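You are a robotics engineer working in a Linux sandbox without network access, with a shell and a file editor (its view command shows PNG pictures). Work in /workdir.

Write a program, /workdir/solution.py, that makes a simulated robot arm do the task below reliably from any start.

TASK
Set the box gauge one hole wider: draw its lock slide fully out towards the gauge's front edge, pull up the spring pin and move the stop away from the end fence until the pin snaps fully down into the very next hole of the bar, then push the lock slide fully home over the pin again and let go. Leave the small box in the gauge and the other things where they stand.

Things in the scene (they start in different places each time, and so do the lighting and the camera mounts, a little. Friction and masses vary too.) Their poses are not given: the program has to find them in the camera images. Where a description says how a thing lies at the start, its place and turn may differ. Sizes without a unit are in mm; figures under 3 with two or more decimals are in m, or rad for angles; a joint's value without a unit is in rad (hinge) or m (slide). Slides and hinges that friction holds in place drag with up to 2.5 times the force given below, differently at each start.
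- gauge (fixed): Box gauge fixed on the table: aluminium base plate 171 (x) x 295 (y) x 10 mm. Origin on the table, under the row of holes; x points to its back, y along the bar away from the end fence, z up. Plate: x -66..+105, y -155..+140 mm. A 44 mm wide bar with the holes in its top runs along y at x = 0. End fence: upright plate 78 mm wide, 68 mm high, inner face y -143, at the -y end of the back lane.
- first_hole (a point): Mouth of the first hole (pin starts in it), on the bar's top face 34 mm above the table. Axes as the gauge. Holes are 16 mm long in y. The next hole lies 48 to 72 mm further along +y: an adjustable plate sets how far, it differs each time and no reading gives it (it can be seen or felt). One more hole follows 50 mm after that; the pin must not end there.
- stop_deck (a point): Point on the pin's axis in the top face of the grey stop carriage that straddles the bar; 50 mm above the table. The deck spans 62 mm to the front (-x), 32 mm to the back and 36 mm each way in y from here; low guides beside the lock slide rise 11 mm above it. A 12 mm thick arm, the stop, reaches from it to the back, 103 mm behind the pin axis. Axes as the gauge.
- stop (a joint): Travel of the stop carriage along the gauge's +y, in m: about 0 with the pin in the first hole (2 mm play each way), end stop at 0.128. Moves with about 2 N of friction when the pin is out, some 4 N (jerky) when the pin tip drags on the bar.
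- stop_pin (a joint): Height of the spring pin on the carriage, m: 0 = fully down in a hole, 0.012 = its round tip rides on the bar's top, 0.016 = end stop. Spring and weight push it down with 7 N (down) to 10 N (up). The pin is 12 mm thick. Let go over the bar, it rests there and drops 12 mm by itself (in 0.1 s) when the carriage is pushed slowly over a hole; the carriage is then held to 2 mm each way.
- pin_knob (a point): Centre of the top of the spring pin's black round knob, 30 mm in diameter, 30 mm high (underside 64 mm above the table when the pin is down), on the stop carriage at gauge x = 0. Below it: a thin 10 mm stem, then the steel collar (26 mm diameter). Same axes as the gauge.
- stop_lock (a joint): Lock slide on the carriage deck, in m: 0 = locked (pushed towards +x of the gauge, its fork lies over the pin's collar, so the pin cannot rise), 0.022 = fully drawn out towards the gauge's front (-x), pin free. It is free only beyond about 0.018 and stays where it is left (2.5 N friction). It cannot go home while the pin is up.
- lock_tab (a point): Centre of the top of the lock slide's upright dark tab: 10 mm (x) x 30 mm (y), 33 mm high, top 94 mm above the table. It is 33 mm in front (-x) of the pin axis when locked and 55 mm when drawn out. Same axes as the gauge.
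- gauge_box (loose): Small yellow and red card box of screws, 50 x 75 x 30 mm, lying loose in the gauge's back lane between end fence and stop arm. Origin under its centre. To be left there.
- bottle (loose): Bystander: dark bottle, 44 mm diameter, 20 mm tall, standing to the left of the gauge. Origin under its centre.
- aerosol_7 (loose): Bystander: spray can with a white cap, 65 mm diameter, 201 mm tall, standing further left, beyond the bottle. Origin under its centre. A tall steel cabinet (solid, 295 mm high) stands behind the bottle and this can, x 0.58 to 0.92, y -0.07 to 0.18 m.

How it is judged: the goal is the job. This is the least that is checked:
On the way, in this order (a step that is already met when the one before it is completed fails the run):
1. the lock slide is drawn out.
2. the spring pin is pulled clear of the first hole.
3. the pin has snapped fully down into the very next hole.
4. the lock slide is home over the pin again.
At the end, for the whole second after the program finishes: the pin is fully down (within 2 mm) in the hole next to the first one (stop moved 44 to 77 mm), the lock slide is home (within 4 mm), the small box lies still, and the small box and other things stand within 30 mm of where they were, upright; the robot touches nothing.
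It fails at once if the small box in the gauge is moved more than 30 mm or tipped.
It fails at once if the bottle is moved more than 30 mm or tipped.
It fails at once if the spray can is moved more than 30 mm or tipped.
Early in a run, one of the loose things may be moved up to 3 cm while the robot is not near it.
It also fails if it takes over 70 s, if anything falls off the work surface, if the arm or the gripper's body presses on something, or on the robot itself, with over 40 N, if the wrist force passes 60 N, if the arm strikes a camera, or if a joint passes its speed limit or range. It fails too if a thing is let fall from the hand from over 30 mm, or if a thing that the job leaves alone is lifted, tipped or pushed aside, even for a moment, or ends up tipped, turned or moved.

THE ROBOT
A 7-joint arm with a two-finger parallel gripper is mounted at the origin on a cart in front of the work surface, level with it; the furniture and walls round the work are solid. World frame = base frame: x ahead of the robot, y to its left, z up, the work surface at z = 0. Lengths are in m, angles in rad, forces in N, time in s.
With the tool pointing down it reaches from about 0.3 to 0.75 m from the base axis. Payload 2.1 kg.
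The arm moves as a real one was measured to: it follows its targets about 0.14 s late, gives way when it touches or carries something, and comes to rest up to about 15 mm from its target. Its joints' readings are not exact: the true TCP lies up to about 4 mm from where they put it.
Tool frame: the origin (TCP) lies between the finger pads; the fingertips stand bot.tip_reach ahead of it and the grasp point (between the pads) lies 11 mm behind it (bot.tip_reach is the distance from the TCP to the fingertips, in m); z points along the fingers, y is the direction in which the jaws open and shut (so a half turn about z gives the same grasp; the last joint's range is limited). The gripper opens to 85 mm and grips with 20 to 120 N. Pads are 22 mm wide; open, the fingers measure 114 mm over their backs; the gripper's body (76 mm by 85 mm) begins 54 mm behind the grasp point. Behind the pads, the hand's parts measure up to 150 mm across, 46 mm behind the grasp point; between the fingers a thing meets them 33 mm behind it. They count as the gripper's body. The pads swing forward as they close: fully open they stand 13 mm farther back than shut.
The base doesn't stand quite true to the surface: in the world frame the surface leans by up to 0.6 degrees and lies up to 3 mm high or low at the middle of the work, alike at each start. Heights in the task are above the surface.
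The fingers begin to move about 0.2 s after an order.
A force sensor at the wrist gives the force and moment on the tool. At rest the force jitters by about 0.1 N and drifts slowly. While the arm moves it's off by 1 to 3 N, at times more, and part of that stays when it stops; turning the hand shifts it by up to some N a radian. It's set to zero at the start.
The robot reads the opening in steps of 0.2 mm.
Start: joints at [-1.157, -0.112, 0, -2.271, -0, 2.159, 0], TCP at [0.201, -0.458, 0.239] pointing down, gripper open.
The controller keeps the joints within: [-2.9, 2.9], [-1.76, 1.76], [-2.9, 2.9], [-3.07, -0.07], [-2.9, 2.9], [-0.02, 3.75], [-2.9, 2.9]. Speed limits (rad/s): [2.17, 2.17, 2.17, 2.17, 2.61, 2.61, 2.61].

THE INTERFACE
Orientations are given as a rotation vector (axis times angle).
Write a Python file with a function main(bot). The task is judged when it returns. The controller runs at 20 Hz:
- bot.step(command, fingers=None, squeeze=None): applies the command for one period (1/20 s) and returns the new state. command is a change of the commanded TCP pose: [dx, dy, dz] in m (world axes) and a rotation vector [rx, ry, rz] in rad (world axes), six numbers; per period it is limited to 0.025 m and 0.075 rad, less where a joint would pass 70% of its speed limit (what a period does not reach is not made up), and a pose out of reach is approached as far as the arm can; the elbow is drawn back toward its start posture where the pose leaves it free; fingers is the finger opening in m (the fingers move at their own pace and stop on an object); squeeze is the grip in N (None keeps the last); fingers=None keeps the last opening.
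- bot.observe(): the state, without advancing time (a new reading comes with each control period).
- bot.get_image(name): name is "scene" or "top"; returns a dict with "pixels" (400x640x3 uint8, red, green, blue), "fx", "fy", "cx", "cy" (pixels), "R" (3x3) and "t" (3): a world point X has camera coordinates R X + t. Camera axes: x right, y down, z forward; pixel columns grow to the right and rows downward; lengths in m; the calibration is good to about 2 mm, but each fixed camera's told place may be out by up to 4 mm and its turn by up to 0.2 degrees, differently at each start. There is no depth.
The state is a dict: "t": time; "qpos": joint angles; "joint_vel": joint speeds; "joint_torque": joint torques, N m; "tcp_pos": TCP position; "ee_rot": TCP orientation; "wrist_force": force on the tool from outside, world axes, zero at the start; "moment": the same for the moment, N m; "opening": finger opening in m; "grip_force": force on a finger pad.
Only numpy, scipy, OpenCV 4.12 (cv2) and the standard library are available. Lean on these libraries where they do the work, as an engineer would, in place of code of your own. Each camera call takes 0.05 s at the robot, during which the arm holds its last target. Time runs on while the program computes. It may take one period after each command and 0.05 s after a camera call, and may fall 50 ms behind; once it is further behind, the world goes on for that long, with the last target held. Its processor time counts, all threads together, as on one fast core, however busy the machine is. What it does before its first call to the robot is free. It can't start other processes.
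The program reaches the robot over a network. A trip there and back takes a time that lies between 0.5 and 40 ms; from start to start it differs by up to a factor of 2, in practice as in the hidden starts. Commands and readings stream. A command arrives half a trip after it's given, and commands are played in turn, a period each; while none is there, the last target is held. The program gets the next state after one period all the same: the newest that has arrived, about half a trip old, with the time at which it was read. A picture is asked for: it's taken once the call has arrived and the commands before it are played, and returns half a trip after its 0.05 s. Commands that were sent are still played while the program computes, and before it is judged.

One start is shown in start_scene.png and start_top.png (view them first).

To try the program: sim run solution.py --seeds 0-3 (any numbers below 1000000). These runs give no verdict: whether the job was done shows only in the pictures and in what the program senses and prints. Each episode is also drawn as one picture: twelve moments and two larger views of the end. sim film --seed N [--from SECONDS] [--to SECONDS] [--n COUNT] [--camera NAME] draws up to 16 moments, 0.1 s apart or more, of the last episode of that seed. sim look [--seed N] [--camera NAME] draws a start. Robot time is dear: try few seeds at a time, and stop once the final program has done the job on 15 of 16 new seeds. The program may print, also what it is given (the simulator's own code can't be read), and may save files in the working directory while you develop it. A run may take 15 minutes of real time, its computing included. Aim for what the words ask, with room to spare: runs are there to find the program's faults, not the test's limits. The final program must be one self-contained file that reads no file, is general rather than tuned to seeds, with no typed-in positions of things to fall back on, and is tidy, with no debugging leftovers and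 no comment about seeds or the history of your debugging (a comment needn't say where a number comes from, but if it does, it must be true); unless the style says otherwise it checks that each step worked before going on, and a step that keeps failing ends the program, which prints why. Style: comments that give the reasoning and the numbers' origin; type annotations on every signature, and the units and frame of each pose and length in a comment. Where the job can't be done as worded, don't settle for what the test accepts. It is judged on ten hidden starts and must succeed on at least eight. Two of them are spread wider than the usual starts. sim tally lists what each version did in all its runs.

View /workdir/start_scene.png

View /workdir/start_top.png

```bash
cd /workdir; ls -la; sim --help; sim run --help; sim look --help; sim film --help; python3 -c "import cv2,scipy,numpy,sys;print(cv2.__version__,scipy.__version__,numpy.__version__,sys.version)"; nproc
```

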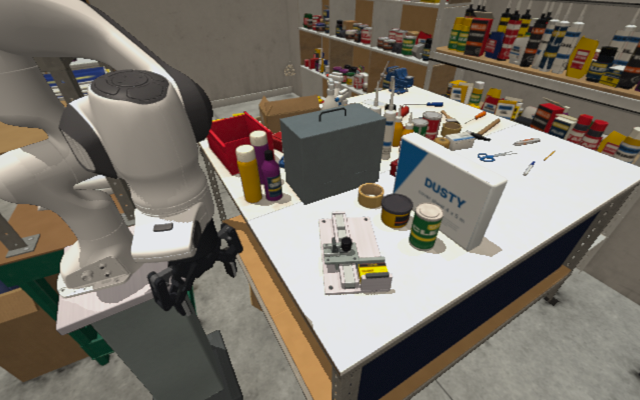

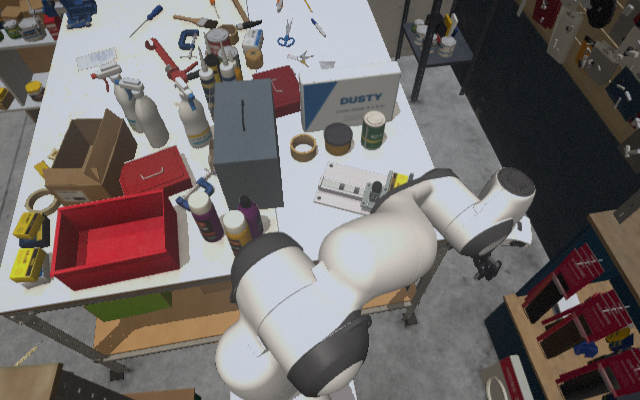

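```text
total 772
drwxr-xr-x  3 agent agent   4096 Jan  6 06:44 .
drwxr-xr-x 23 root  root    4096 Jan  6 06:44 ..
drwxr-xr-x  2 agent agent   4096 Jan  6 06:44 pics
-rw-r--r--  1 agent agent 346661 Jan  1  1970 start_scene.png
-rw-r--r--  1 agent agent 428475 Jan  1  1970 start_top.png
usage: sim [-h] {run,look,film,tally} ...

positional arguments:
  {run,look,film,tally}

options:
  -h, --help            show this help message and exit
usage: sim run [-h] [--seeds SEEDS] [--film] program

positional arguments:
  program

options:
  -h, --help     show this help message and exit
  --seeds SEEDS
  --film
usage: sim look [-h] [--seed SEED] [--camera CAMERA]

options:
  -h, --help       show this help message and exit
  --seed SEED
  --camera CAMERA
usage: sim film [-h] [--seed SEED] [--from START] [--to STOP] [--n N]
                [--camera CAMERA]

options:
  -h, --help       show this help message and exit
  --seed SEED
  --from START
  --to STOP
  --n N
  --camera CAMERA
4.12.0 1.16.1 2.3.5 3.13.15 (main, Aug  5 2026, 12:25:43) [GCC 15.3.0]
4
```

```bash
cd /workdir; for s in 0 1 2 3; do sim look --seed $s; done; ls pics; python3 -c "
import cv2
a=cv2.imread('start_scene.png')[195:305,300:410];b=cv2.imread('start_top.png')[135:245,305:415]
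import numpy as np
cv2.imwrite('z.png',cv2.resize(np.hstack([a,b]),None,fx=7,fy=7,interpolation=cv2.INTER_CUBIC))"; sim tally
```

View /workdir/z.png

```text
picture: /workdir/pics/look_1.png
picture: /workdir/pics/look_2.png
picture: /workdir/pics/look_3.png
picture: /workdir/pics/look_4.png
look_1.png
look_2.png
look_3.png
look_4.png
no runs yet
```

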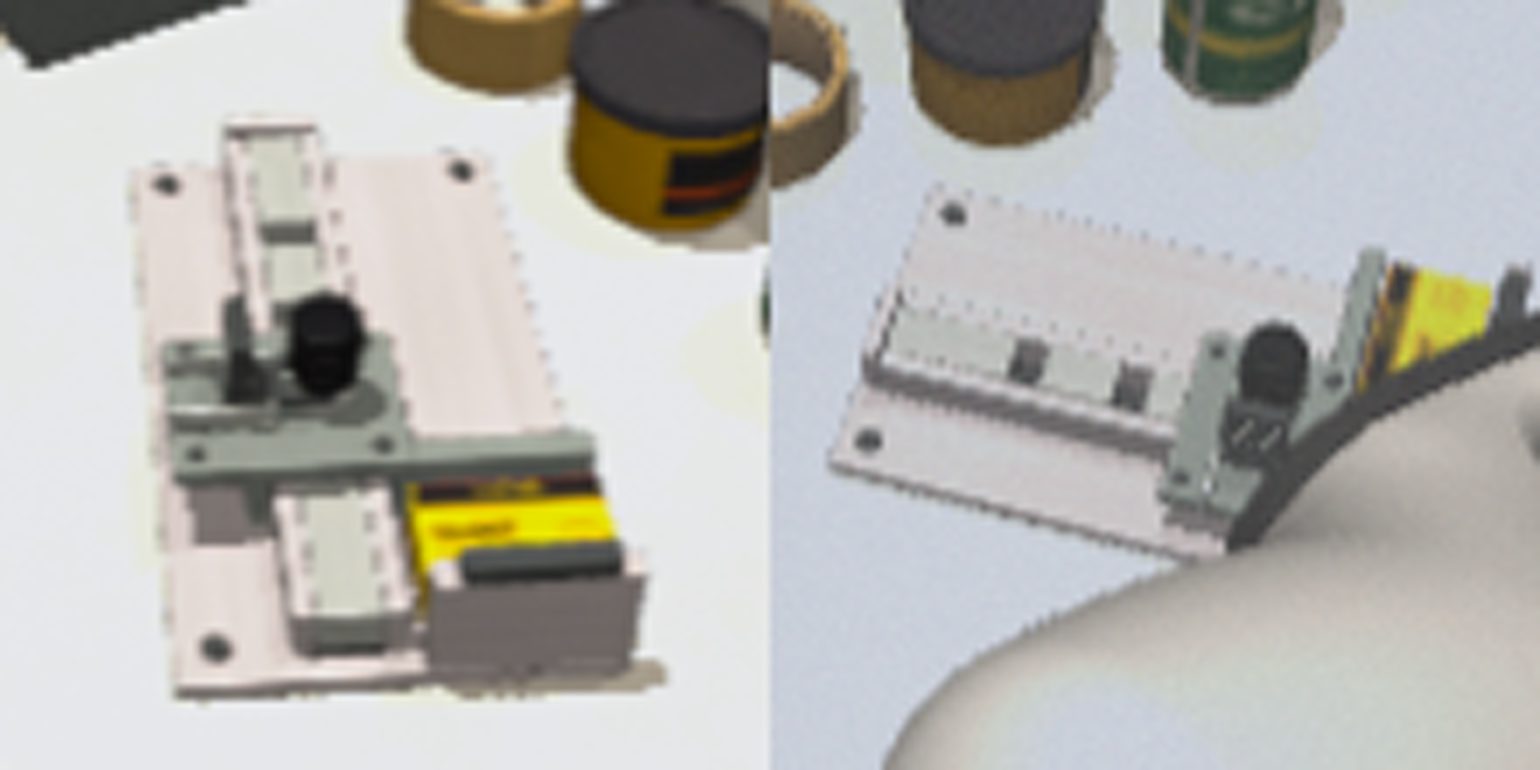

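View /workdir/pics/look_1.png

View /workdir/pics/look_2.png

View /workdir/pics/look_3.png

View /workdir/pics/look_4.png

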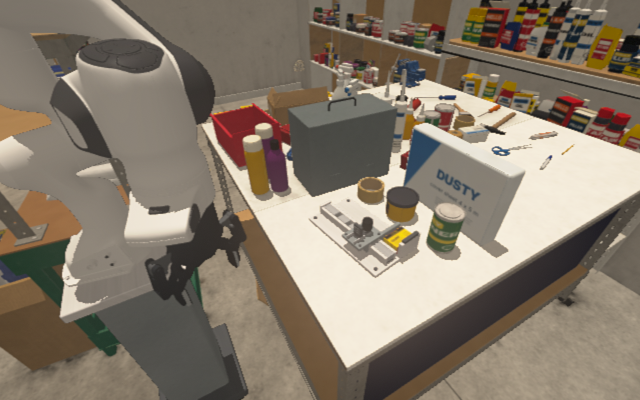

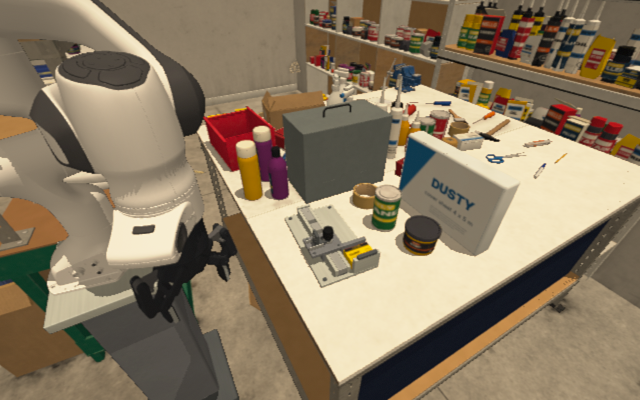

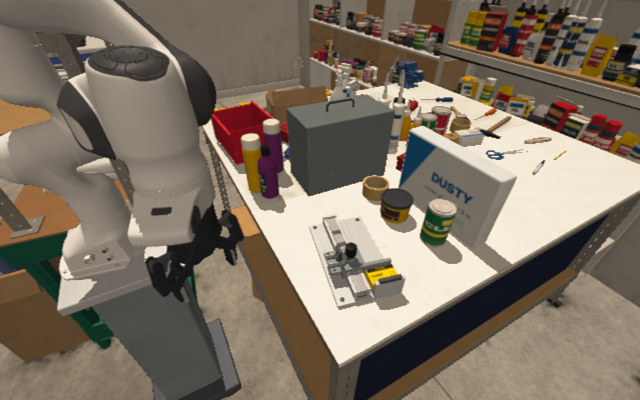

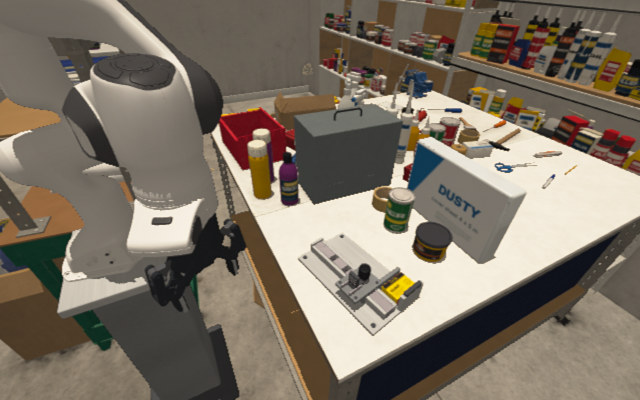

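```bash
cd /workdir; mkdir -p data; cat > c0.py <<'E'
import numpy as np, pickle, time
def main(bot):
    s=bot.observe(); print(s, bot.tip_reach, [a for a in dir(bot) if not a.startswith('_')])
    d={n:bot.get_image(n) for n in ('scene','top')}
    for n,c in d.items():
        R=np.array(c['R']);t=np.array(c['t']);print(n,c['fx'],c['fy'],c['cx'],c['cy'],-R.T@t,R)
    pickle.dump(d,open('data/c0_%d.pkl'%(time.time()*1000),'wb'))
E
sim run c0.py --seeds 0; ls data pics
```

```text
seed 0: ran (1.42 s)
  peaks (forces smoothed over 0.04 s; joint_speed as a share of its limit): {'wrist_N': 0.05, 'joint_speed': 0.0}
  printed:
    {'t': 0.0, 'qpos': array([-1.15700580e+00, -1.10600865e-01,  1.59603443e-05, -2.27052489e+00,
           -7.52185623e-08,  2.15910140e+00,  1.07872998e-05]), 'joint_vel': array([-0.00204595, -0.00117451, -0.00143377, -0.00015266,  0.00107901,
            0.00300327,  0.00050267]), 'joint_torque': array([ 5.26265220e-02, -2.60677916e+01, -8.09500142e-03,  2.25401915e+01,
            5.77306974e-01,  2.48710025e+00, -4.51030138e-02]), 'tcp_pos': array([ 0.20104874, -0.45779906,  0.23893131]), 'ee_rot': array([-2.63002840e+00,  1.71748001e+00,  1.08333908e-03]), 'wrist_force': array([0., 0., 0.]), 'moment': array([-0.00280404, -0.00181376, -0.00421772]), 'grip_force': 0.0, 'opening': 0.085371} 0.008 ['IKError', 'get_image', 'observe', 'step', 'tip_reach']
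    scene 305.33721583619985 305.33721583619985 319.96750681433303 203.62952213124643 [ 0.21001022 -0.81645798  0.64869387] [[ 0.87385942 -0.48545423 -0.02653122]
     [-0.31885763 -0.53106653 -0.7850466 ]
     [ 0.36701435  0.69448004 -0.61886827]]
    top 429.9915629012216 429.9915629012216 327.55611691830836 192.83259425797246 [-0.13820331 -0.02236302  1.18352092] [[-0.17500281 -0.9845526   0.00549545]
     [-0.8234613   0.14330486 -0.54897651]
     [ 0.53970872 -0.10059772 -0.83581971]]
1 run
data:
c0_1799217898524.pkl

pics:
look_1.png
look_2.png
look_3.png
look_4.png
```

```bash
cd /workdir; cat > c1.py <<'E'
import numpy as np, pickle, time
from scipy.spatial.transform import Rotation as Rot
def main(bot):
    s=bot.observe(); p=s['tcp_pos'].copy(); p0=p.copy(); log=[]
    N=24; a0=0
    for i in range(N+12):
        u=min(1,(i+1)/N); a=-0.5*(3*u*u-2*u**3)
        q=Rot.from_rotvec([0,0,a]).apply(p0)
        s=bot.step(np.r_[q-p,0,0,a-a0],fingers=0.0); p=q;a0=a
        log.append((p.copy(),s))
    d={n:bot.get_image(n) for n in ('scene','top')}
    d['scene2']=bot.get_image('scene'); d['log']=log
    print(p,s['tcp_pos'],s['wrist_force'],s['opening'])
    pickle.dump(d,open('data/c1_%d.pkl'%(time.time()*1000),'wb'))
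E
sim run c1.py --seeds 0-7; ls data pics
cat > mont.py <<'E'
import pickle,glob,cv2,numpy as np
fs=sorted(glob.glob('data/c1_*'))
ims=[pickle.load(open(f,'rb')) for f in fs]
cv2.imwrite('m_top.png',np.vstack([np.hstack([cv2.resize(d['top']['pixels'][110:270,280:460,::-1],None,fx=2.5,fy=2.5,interpolation=cv2.INTER_CUBIC) for d in ims[i:i+4]]) for i in (0,4)]))
cv2.imwrite('m_sc.png',np.vstack([np.hstack([cv2.resize(d['scene']['pixels'][180:340,270:450,::-1],None,fx=2.5,fy=2.5,interpolation=cv2.INTER_CUBIC) for d in ims[i:i+4]]) for i in (0,4)]))
E
python3 mont.py
```

View /workdir/m_top.png

View /workdir/m_sc.png

```text
seed 0: ran (3.28 s)
  peaks (forces smoothed over 0.04 s; joint_speed as a share of its limit): {'wrist_N': 1.6, 'joint_speed': 0.17}
  printed:
    [-0.04304369 -0.49814437  0.23893131] [-0.03760605 -0.4984147   0.23798977] [ 2.91025459 -1.05192297 -0.17734831] 0.0
seed 1: ran (3.28 s)
  peaks (forces smoothed over 0.04 s; joint_speed as a share of its limit): {'wrist_N': 1.6, 'joint_speed': 0.17}
  printed:
    [-0.04304472 -0.49814583  0.23892655] [-0.03760478 -0.49841446  0.23799469] [-2.03628025 -0.67609303  0.25778737] 0.0
seed 2: ran (3.28 s)
  peaks (forces smoothed over 0.04 s; joint_speed as a share of its limit): {'wrist_N': 1.6, 'joint_speed': 0.17}
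  printed:
    [-0.04303953 -0.49815045  0.2389298 ] [-0.03760377 -0.49840685  0.23797573] [-0.65968741 -0.7107461  -0.05190167] 0.0
seed 3: ran (3.28 s)
  peaks (forces smoothed over 0.04 s; joint_speed as a share of its limit): {'wrist_N': 1.6, 'joint_speed': 0.17}
  printed:
    [-0.04304306 -0.49814738  0.23892925] [-0.03760922 -0.49840974  0.237985  ] [ 0.16650957 -0.64498974 -0.23282649] 0.0
seed 4: ran (3.29 s)
  peaks (forces smoothed over 0.04 s; joint_speed as a share of its limit): {'wrist_N': 1.6, 'joint_speed': 0.17}
  printed:
    [-0.04304271 -0.49814951  0.2389311 ] [-0.0375906  -0.49841001  0.23797919] [-0.20879976  1.50503947 -0.22942515] 0.0
seed 5: ran (3.28 s)
  peaks (forces smoothed over 0.04 s; joint_speed as a share of its limit): {'wrist_N': 1.6, 'joint_speed': 0.17}
  printed:
    [-0.04304187 -0.49814102  0.23892664] [-0.03759983 -0.49841195  0.23798578] [ 1.17395445 -0.17855032  0.00337635] 0.0
seed 6: ran (3.28 s)
  peaks (forces smoothed over 0.04 s; joint_speed as a share of its limit): {'wrist_N': 1.6, 'joint_speed': 0.17}
  printed:
    [-0.04305035 -0.4981484   0.23893224] [-0.03760673 -0.4984064   0.23798289] [ 1.42178042 -1.07741694 -0.06395773] 0.0
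seed 7: ran (3.28 s)
  peaks (forces smoothed over 0.04 s; joint_speed as a share of its limit): {'wrist_N': 1.6, 'joint_speed': 0.17}
  printed:
    [-0.04304695 -0.49813935  0.23892177] [-0.03760355 -0.49841208  0.23799044] [ 0.06905882 -1.54334964  0.28862372] 0.0
seed 0 drawn, picture: /workdir/pics/film_9_0.png
seed 1 drawn, picture: /workdir/pics/film_9_1.png
seed 2 drawn, picture: /workdir/pics/film_9_2.png
seed 3 drawn, picture: /workdir/pics/film_9_3.png
seed 4 drawn, picture: /workdir/pics/film_9_4.png
seed 5 drawn, picture: /workdir/pics/film_9_5.png
seed 6 drawn, picture: /workdir/pics/film_9_6.png
seed 7 drawn, picture: /workdir/pics/film_9_7.png
8 run
data:
c0_1799217898524.pkl
c1_1799217986525.pkl
c1_1799217986800.pkl
c1_1799217987766.pkl
c1_1799217988971.pkl
c1_1799217997693.pkl
c1_1799217998211.pkl
c1_1799217998362.pkl
c1_1799218000456.pkl

pics:
film_9_0.png
film_9_1.png
film_9_2.png
film_9_3.png
film_9_4.png
film_9_5.png
film_9_6.png
film_9_7.png
look_1.png
look_2.png
look_3.png
look_4.png
```

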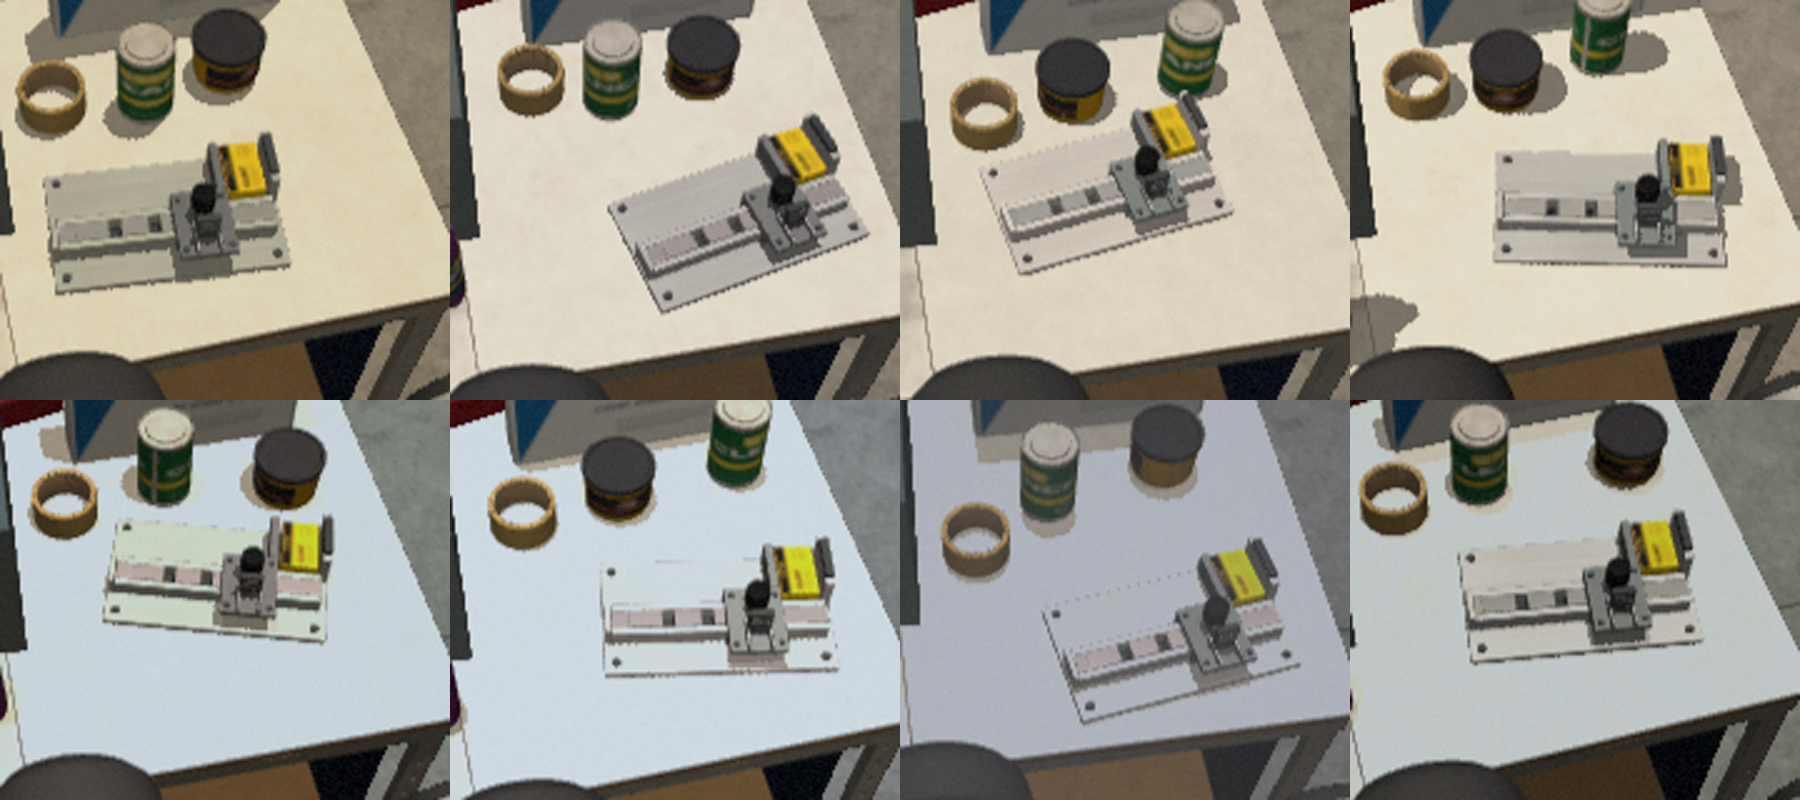

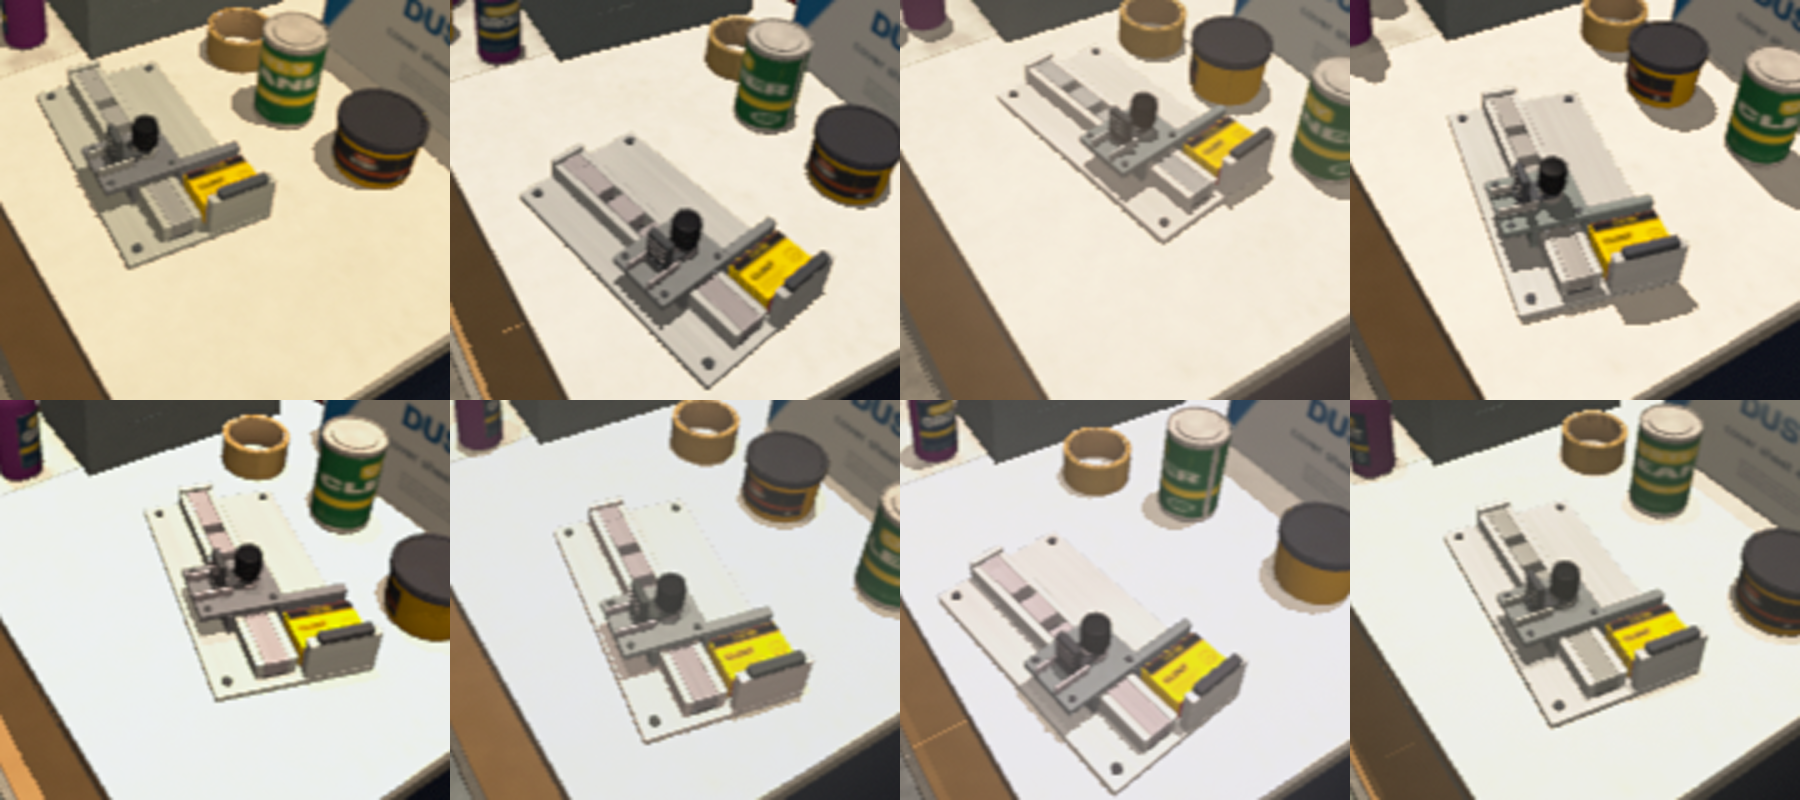

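```bash
cd /workdir; cat > meas.py <<'E'
import pickle,glob,cv2,numpy as np, itertools
np.set_printoptions(precision=1,suppress=True,linewidth=160)
fs=sorted(glob.glob('data/c1_*'))
def proj(c,X):
    Y=X@np.array(c['R']).T+c['t']; return np.stack([c['fx']*Y[...,0]/Y[...,2]+c['cx'],c['fy']*Y[...,1]/Y[...,2]+c['cy']],-1)
def unproj(c,uv,z):
    R=np.array(c['R']);o=-R.T@c['t'];d=np.c_[(uv[:,0]-c['cx'])/c['fx'],(uv[:,1]-c['cy'])/c['fy'],np.ones(len(uv))]@R
    return o+d*((z-o[2])/d[:,2])[:,None]
def blobs(c):
    g=cv2.cvtColor(c['pixels'],cv2.COLOR_RGB2GRAY).astype(np.float32)
    g=cv2.GaussianBlur(g,(0,0),0.7)
    ring=np.zeros((11,11),np.uint8);cv2.circle(ring,(5,5),4,1,1)
    m=cv2.erode(g,ring); sc=(m-g)/(m+5)
    pk=(sc==cv2.dilate(sc,np.ones((5,5))))&(sc>0.08)
    out=[]
    for v,u in zip(*np.nonzero(pk)):
        if min(u,v)<4 or u>635 or v>395: continue
        w=np.clip(m[v,u]-g[v-3:v+4,u-3:u+4],0,None); w=np.clip(w-0.3*w.max(),0,None);yy,xx=np.mgrid[-3:4,-3:4]
        out.append((u+(w*xx).sum()/w.sum(),v+(w*yy).sum()/w.sum(),sc[v,u]))
    return np.array(out)
if __name__=='__main__':
  rows=[]
  for f in fs:
    d=pickle.load(open(f,'rb'));row=[]
    for n in('top','scene'):
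        c=d[n];b=blobs(c);P=unproj(c,b[:,:2],0.011)
        k=(P[:,0]>0.25)&(P[:,0]<0.8)&(P[:,1]>-0.65)&(P[:,1]<0.05);P=P[k,:2];b=b[k]
        for i,j,l in itertools.permutations(range(len(P)),3):
            a=P[j]-P[i];e=P[l]-P[i]
            if abs(np.linalg.norm(a)-0.271)<0.012 and abs(np.linalg.norm(e)-0.147)<0.012 and abs(a@e)<0.002 and a[0]*e[1]-a[1]*e[0]>0:
                ey=-a/np.linalg.norm(a);ex=np.array([ey[1],-ey[0]])
                print(n,len(P),P[i]*1000,'%.1f %.1f yaw %.2f'%(np.linalg.norm(a)*1e3,np.linalg.norm(e)*1e3,np.degrees(np.arctan2(ex[1],ex[0]))),e@ey*1e3,b[[i,j,l],2]*100)
                O=P[i]+0.054*ex-0.128*ey
                for z in (0.034,0.094):
                    gy,gx=np.meshgrid(np.arange(160,-170,-0.5),np.arange(120,-90,-0.5))
                    X=np.concatenate([O+gx[...,None]*1e-3*ex+gy[...,None]*1e-3*ey,np.full(gx.shape+(1,),z)],-1)
                    uv=proj(c,X).astype(np.float32);im=cv2.remap(c['pixels'][...,::-1],uv[...,0],uv[...,1],cv2.INTER_CUBIC)
                    for y in range(-150,160,50): cv2.line(im,(int((160-y)*2),0),(int((160-y)*2),420),(0,0,255),1)
                    cv2.line(im,(0,240),(660,240),(0,0,255),1)
                    row.append(im)
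    rows.append(np.hstack(row[:2]+row[3:4]))
  cv2.imwrite('z.png',np.vstack(rows[:4]))
E
python3 meas.py
```

View /workdir/z.png

```text
top 28 [ 577.4 -256. ] 271.3 146.5 yaw -137.32 6.1729690522355 [11.3  9.9 44. ]
top 28 [ 547.1 -221.5] 269.8 144.6 yaw -52.00 -0.717338443599048 [28.4 22.1 33.6]
top 28 [498.  -95.7] 265.2 140.5 yaw -5.19 -0.641952562503077 [46.2 44.  46.6]
top 28 [393.4 -56.6] 271.3 148.3 yaw 42.68 -5.737231768746715 [ 9.9 11.3 15.7]
scene 16 [ 503.2 -100.5] 264.7 139.6 yaw -5.21 0.2599322138559954 [44.  45.6 42.3]
top 25 [ 454.5 -269.6] 265.2 139.7 yaw 12.08 0.5405114031867405 [52.  51.4 48.3]
scene 29 [ 452.5 -266.7] 264.2 139.8 yaw 12.09 -0.4850335539318102 [50.  50.  49.1]
scene 29 [ 395.  -606.2] 260.8 139.7 yaw 132.83 3.9096675965473597 [10.2 10.3  8.5]
scene 29 [ 384.  -621.3] 282.0 143.9 yaw 128.32 -3.1816369263565885 [15.6 17.5  8.5]
top 22 [ 541.9 -159.3] 265.2 139.9 yaw 8.57 0.2969514017057614 [49.9 51.8 51.7]
scene 11 [ 540.3 -153.9] 267.0 140.4 yaw 8.33 0.44854429687557285 [44.  43.4 40.7]
top 24 [ 530.2 -208.3] 265.6 140.7 yaw -13.41 0.14424634643717793 [53.  45.2 44.3]
scene 18 [ 524.3 -203.6] 266.0 139.9 yaw -13.32 -0.1556047001947779 [45.7 52.1 47.6]
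top 33 [ 687.2 -189.3] 278.9 138.7 yaw -37.36 -5.834590479693559 [13.9 13.5 16.4]
top 33 [ 616.6 -173.8] 263.7 139.2 yaw -18.15 0.8636369208432926 [47.4 43.5 41.1]
top 33 [ 570.9 -247.6] 282.9 142.3 yaw -58.20 -0.0664661513462263 [12.9 13.5 24. ]
scene 17 [ 620.1 -172.1] 264.3 140.4 yaw -17.59 0.2731534484914969 [48.9 54.  43.1]
top 30 [ 526.9 -225.5] 264.0 138.9 yaw -10.97 0.11349142292700054 [47.3 50.  47.8]
scene 10 [ 530.6 -223.2] 265.7 140.7 yaw -10.58 -1.041156589632568 [42.7 45.5 42.2]
top 10 [ 434.6 -245.3] 266.6 140.5 yaw 8.35 -0.6118805025331009 [44.4 47.5 44.4]
scene 18 [ 433.6 -241.6] 265.9 140.5 yaw 8.25 0.1713354965683955 [51.8 48.7 44.4]
scene 18 [ 587.9 -449. ] 273.4 147.9 yaw 145.68 -3.45768815985601 [13.  10.6 20.5]
top 38 [ 584.3 -318.9] 264.8 135.5 yaw 44.71 4.2649532973029265 [33.9 25.4 53.9]
top 38 [ 538.5 -199.1] 266.1 140.6 yaw -8.46 -0.7499683697028326 [55.2 51.4 53.9]
scene 10 [ 534.3 -199.7] 264.7 139.9 yaw -8.72 -0.2938227939002255 [47.  52.4 37.2]
```

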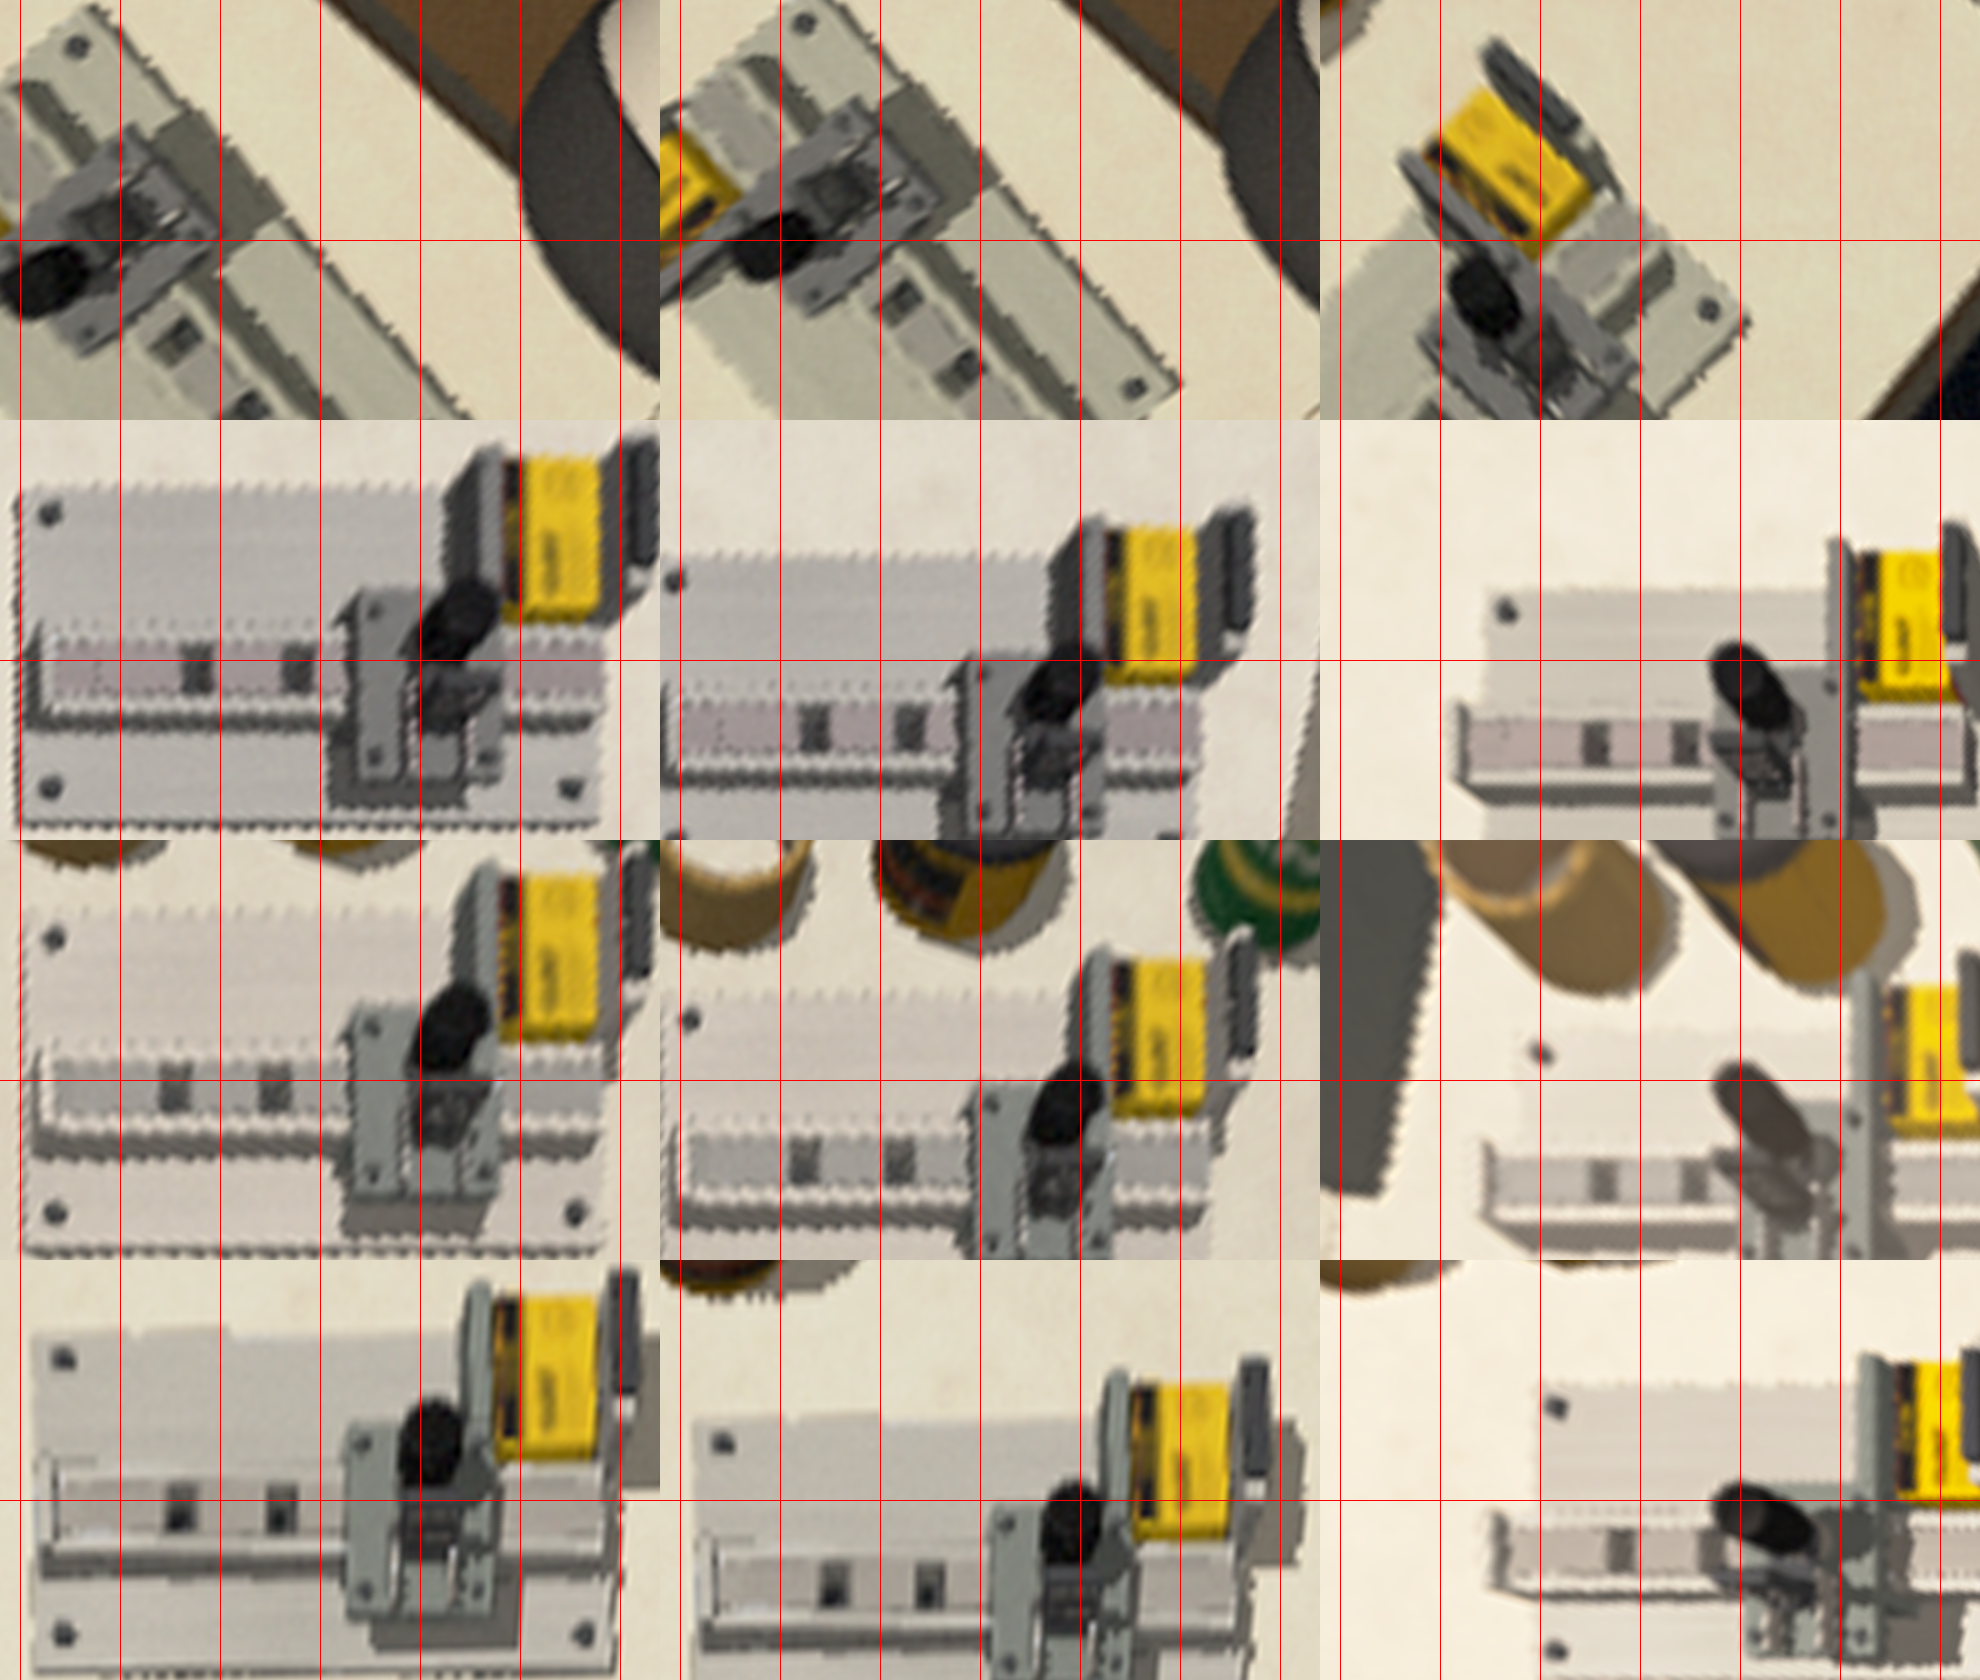

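```bash
cd /workdir; cat > vis.py <<'E'
from __future__ import annotations

from dataclasses import dataclass
from typing import Any

import cv2
import numpy as np
from scipy.spatial.distance import cdist
from scipy.spatial.transform import Rotation

Array = np.ndarray
Camera = dict[str, Any]  # as returned by bot.get_image

# ---- The gauge. Lengths in m, gauge frame (x to its back, y along the bar, z up). ----
# Measured in rectified pictures: the three plate screws that the box does not hide
# (the right angle first), and the first hole's place along the bar.
SCREWS = np.array([[-0.050, 0.125], [-0.050, -0.140], [0.090, 0.125]])
SCREW_Z = 0.011
FIRST_HOLE_Y = -0.050
# From the task's description.
BAR_Z = 0.034
KNOB_MID_Z = 0.079
HOLE_LENGTH = 0.016
NEXT_HOLE_RANGE = (0.048, 0.072)  # from the first hole
LAST_HOLE_GAP = 0.050


class StepFailed(Exception):
    """A step did not work; the message says why."""


@dataclass
class Gauge:
    """Pose of the gauge frame in the world frame."""

    origin: Array  # m, world frame
    yaw: float  # rad, about world z

    @property
    def turn(self) -> Rotation:
        """Rotation taking gauge axes to world axes."""
        return Rotation.from_rotvec([0.0, 0.0, self.yaw])

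    def to_world(self, points: Array) -> Array:
        """Points (..., 3) in m, gauge frame -> m, world frame."""
        return np.asarray(points) @ self.turn.as_matrix().T + self.origin


def project(cam: Camera, points: Array) -> Array:
    """Points (..., 3) in m, world frame -> pixels (..., 2), column first."""
    local = points @ np.asarray(cam["R"]).T + cam["t"]
    return local[..., :2] / local[..., 2:] * [cam["fx"], cam["fy"]] + [cam["cx"], cam["cy"]]


def unproject(cam: Camera, pixels: Array, height: float) -> Array:
    """Pixels (n, 2) -> xy (n, 2) in m, world frame, on the level plane at `height` (m)."""
    turn = np.asarray(cam["R"])
    eye = -turn.T @ cam["t"]
    slopes = (pixels - [cam["cx"], cam["cy"]]) / [cam["fx"], cam["fy"]]
    rays = np.column_stack([slopes, np.ones(len(pixels))]) @ turn
    return (eye + rays * ((height - eye[2]) / rays[:, 2:]))[:, :2]


def grey_of(cam: Camera) -> Array:
    """The picture's brightness, lightly smoothed against pixel noise."""
    grey = cv2.cvtColor(cam["pixels"], cv2.COLOR_RGB2GRAY).astype(np.float32)
    return cv2.GaussianBlur(grey, (0, 0), 0.7)


def brightness_at(cam: Camera, grey: Array, points: Array) -> Array:
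    """Brightness (rows, columns) seen at points (rows, columns, 3) in m, world frame."""
    return cv2.remap(grey, project(cam, points).astype(np.float32), None, cv2.INTER_LINEAR)


def dark_spots(grey: Array) -> tuple[Array, Array]:
    """Centres (n, 2, pixels) and relative contrasts (n) of small dark spots.

    A screw head is 3 to 5 pixels wide, so it is darker than all of a ring of radius 4
    round it, which edges and shadows are not. Screws reach a contrast of 0.35 to 0.55.
    """
    ring = cv2.circle(np.zeros((9, 9), np.uint8), (4, 4), 4, 1, 1)
    surround = cv2.erode(grey, ring)
    contrast = (surround - grey) / (surround + 5.0)
    peaks = (contrast == cv2.dilate(contrast, np.ones((5, 5), np.uint8))) & (contrast > 0.12)
    rows, columns = np.nonzero(peaks[3:-3, 3:-3])
    centres = np.zeros((len(rows), 2))
    for i, (row, column) in enumerate(zip(rows, columns)):
        depth = surround[row + 3, column + 3] - grey[row:row + 7, column:column + 7]
        moments = cv2.moments(np.clip(depth - 0.3 * depth[3, 3], 0.0, None))
        centres[i] = column + moments["m10"] / moments["m00"], row + moments["m01"] / moments["m00"]
    return centres, contrast[rows + 3, columns + 3]


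def fit_screws(seen: Array) -> tuple[Gauge, float]:
    """The pose that lays SCREWS on `seen` (3, 2; m, world xy), and the worst miss in m."""
    model, found = SCREWS - SCREWS.mean(axis=0), seen - seen.mean(axis=0)
    cross = model.T @ found
    gauge = Gauge(np.zeros(3), float(np.arctan2(cross[0, 1] - cross[1, 0], np.trace(cross))))
    turned = gauge.to_world(np.column_stack([SCREWS, np.zeros(3)]))[:, :2]
    gauge.origin[:2] = (seen - turned).mean(axis=0)
    return gauge, float(np.linalg.norm(turned + gauge.origin[:2] - seen, axis=1).max())


def find_gauge_in(cam: Camera) -> Gauge | None:
    """The gauge's pose from one picture: the screw pattern, with the black knob in place."""
    grey = grey_of(cam)
    pixels, contrast = dark_spots(grey)
    spots = unproject(cam, pixels, SCREW_Z)
    in_reach = (spots[:, 0] > 0.15) & (np.linalg.norm(spots, axis=1) < 1.0)
    spots, contrast = spots[in_reach], contrast[in_reach]
    gaps, wanted = cdist(spots, spots), cdist(SCREWS, SCREWS)
    # The knob's middle, and bare plate in the back lane to compare it with.
    samples = np.array([[[0.0, FIRST_HOLE_Y + dy, KNOB_MID_Z] for dy in (-0.005, 0.0, 0.005)],
                        [[0.070, y, SCREW_Z] for y in (0.030, 0.060, 0.090)]])
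    best, best_score = None, 0.0
    for i, j in zip(*np.nonzero(np.abs(gaps - wanted[0, 1]) < 0.007)):
        for k in np.flatnonzero(np.abs(gaps[i] - wanted[0, 2]) < 0.007):
            gauge, miss = fit_screws(spots[[i, j, k]])
            if miss > 0.004:  # true matches miss by about 1 mm
                continue
            knob, plate = brightness_at(cam, grey, gauge.to_world(samples))
            darkness = 1.0 - knob.max() / (np.median(plate) + 1.0)
            score = contrast[[i, j, k]].min() * darkness
            if darkness > 0.4 and score > best_score:
                best, best_score = gauge, score
                DBG[:] = [miss, darkness, contrast[[i, j, k]].min()]
    return best
DBG=[]

def next_hole_in(cam: Camera, gauge: Gauge) -> float | None:
    """Distance in m from the first hole to the next, or None if the picture is unclear.

    The two free holes are dark patches a known gap apart in the bar's top.
    """
    pitch = 0.0005
    ys = np.arange(0.030, 0.150, pitch)  # m from the first hole
    points = np.array([[[x, FIRST_HOLE_Y + y, BAR_Z] for y in ys] for x in (-0.004, 0.0, 0.004)])
    profile = brightness_at(cam, grey_of(cam), gauge.to_world(points)).mean(axis=0)
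    offsets = np.arange(NEXT_HOLE_RANGE[0] - 0.004, NEXT_HOLE_RANGE[1] + 0.004, pitch)
    matches = []
    for offset in offsets:
        to_hole = np.minimum(np.abs(ys - offset), np.abs(ys - offset - LAST_HOLE_GAP))
        matches.append(np.corrcoef(profile, to_hole > HOLE_LENGTH / 2)[0, 1])
    DBG[:]=[max(matches)]
    return float(offsets[np.argmax(matches)]) if max(matches) > 0.6 else None
E
cat > tv.py <<'E'
from vis import *
import glob,pickle,time,vis
np.set_printoptions(precision=2,suppress=True,linewidth=160)
for f in sorted(glob.glob('data/c1_*')+glob.glob('data/r_*')):
    d=pickle.load(open(f,'rb'))
    for n in('top','scene'):
        c=d[n];t=time.time();g=find_gauge_in(c);dbg=np.array(DBG)*[1e3,1,1];t=time.time()-t
        if g is None: print(n,None);continue
        h=next_hole_in(c,g)
        # knob centroid check
        gr=grey_of(c);u=project(c,g.to_world([0,FIRST_HOLE_Y,KNOB_MID_Z]));ui=u.round().astype(int)
        w=cv2.resize(gr[ui[1]-12:ui[1]+13,ui[0]-12:ui[0]+13],None,fx=1,fy=1);m=(w<w[10:15,10:15].mean()+14).astype(np.uint8)
        m=cv2.morphologyEx(m,cv2.MORPH_OPEN,np.ones((5,5),np.uint8));M=cv2.moments(m);cc=np.array([[M['m10']/M['m00'],M['m01']/M['m00']]])+ui-12
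        k=g.turn.inv().apply(np.r_[unproject(c,cc,KNOB_MID_Z)[0],0]-g.origin)
        print(n.ljust(5),g.to_world([0,-.05,0])[:2]*1e3,'%.2f'%np.degrees(g.yaw),dbg,h and round(h*1e3,1),np.array(DBG),'knob',k[:2]*1e3,'%.3fs'%t)
E
python3 tv.py
```

```text
top   [ 531.94 -274.78] -5.28 [0.38 0.85 0.44] 58.0 [0.87] knob [ -1.65 -50.59] 0.017s
scene [ 537.11 -279.1 ] -5.16 [0.26 0.86 0.42] None [0.36] knob [ -0.63 -52.28] 0.008s
top   [ 540.05 -430.11] 12.16 [0.31 0.81 0.48] 58.5 [0.86] knob [ -1.43 -50.03] 0.012s
scene [ 537.89 -427.23] 12.03 [0.71 0.81 0.49] 59.0 [0.62] knob [ -1.69 -52.35] 0.008s
top   [ 617.43 -324.85] 8.61 [0.2  0.87 0.5 ] 70.0 [0.89] knob [ -1.91 -51.14] 0.007s
scene [ 615.44 -320.31] 8.42 [1.47 0.7  0.41] None [0.4] knob [ -1.81 -54.35] 0.007s
top   [ 538.42 -390.29] -13.43 [0.53 0.87 0.44] 67.0 [0.93] knob [ -1.82 -50.69] 0.008s
scene [ 532.62 -385.83] -13.28 [0.61 0.76 0.46] None [0.48] knob [ -1.64 -57.17] 0.007s
top   [ 609.64 -354.92] -18.06 [0.78 0.87 0.41] 57.0 [0.9] knob [ -1.44 -49.37] 0.013s
scene [ 614.98 -353.74] -17.63 [0.41 0.86 0.43] None [0.52] knob [ -1.35 -52.01] 0.009s
top   [ 542.45 -406.46] -10.91 [0.71 0.86 0.47] 56.5 [0.91] knob [ -1.6  -49.99] 0.011s
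scene [ 547.53 -405.04] -10.70 [0.65 0.71 0.42] 57.5 [0.76] knob [ -4.75 -54.17] 0.007s
top   [ 509.68 -411.95] 8.32 [0.91 0.69 0.44] 63.5 [0.88] knob [ -2.28 -49.98] 0.007s
scene [ 508.43 -407.82] 8.26 [0.65 0.7  0.44] 63.5 [0.65] knob [ -1.38 -52.25] 0.006s
top   [ 562.19 -380.21] -8.54 [0.63 0.86 0.51] 69.0 [0.88] knob [ -2.94 -48.94] 0.012s
scene [ 557.15 -380.3 ] -8.74 [0.28 0.73 0.37] 68.5 [0.66] knob [ -6.16 -55.17] 0.006s
```

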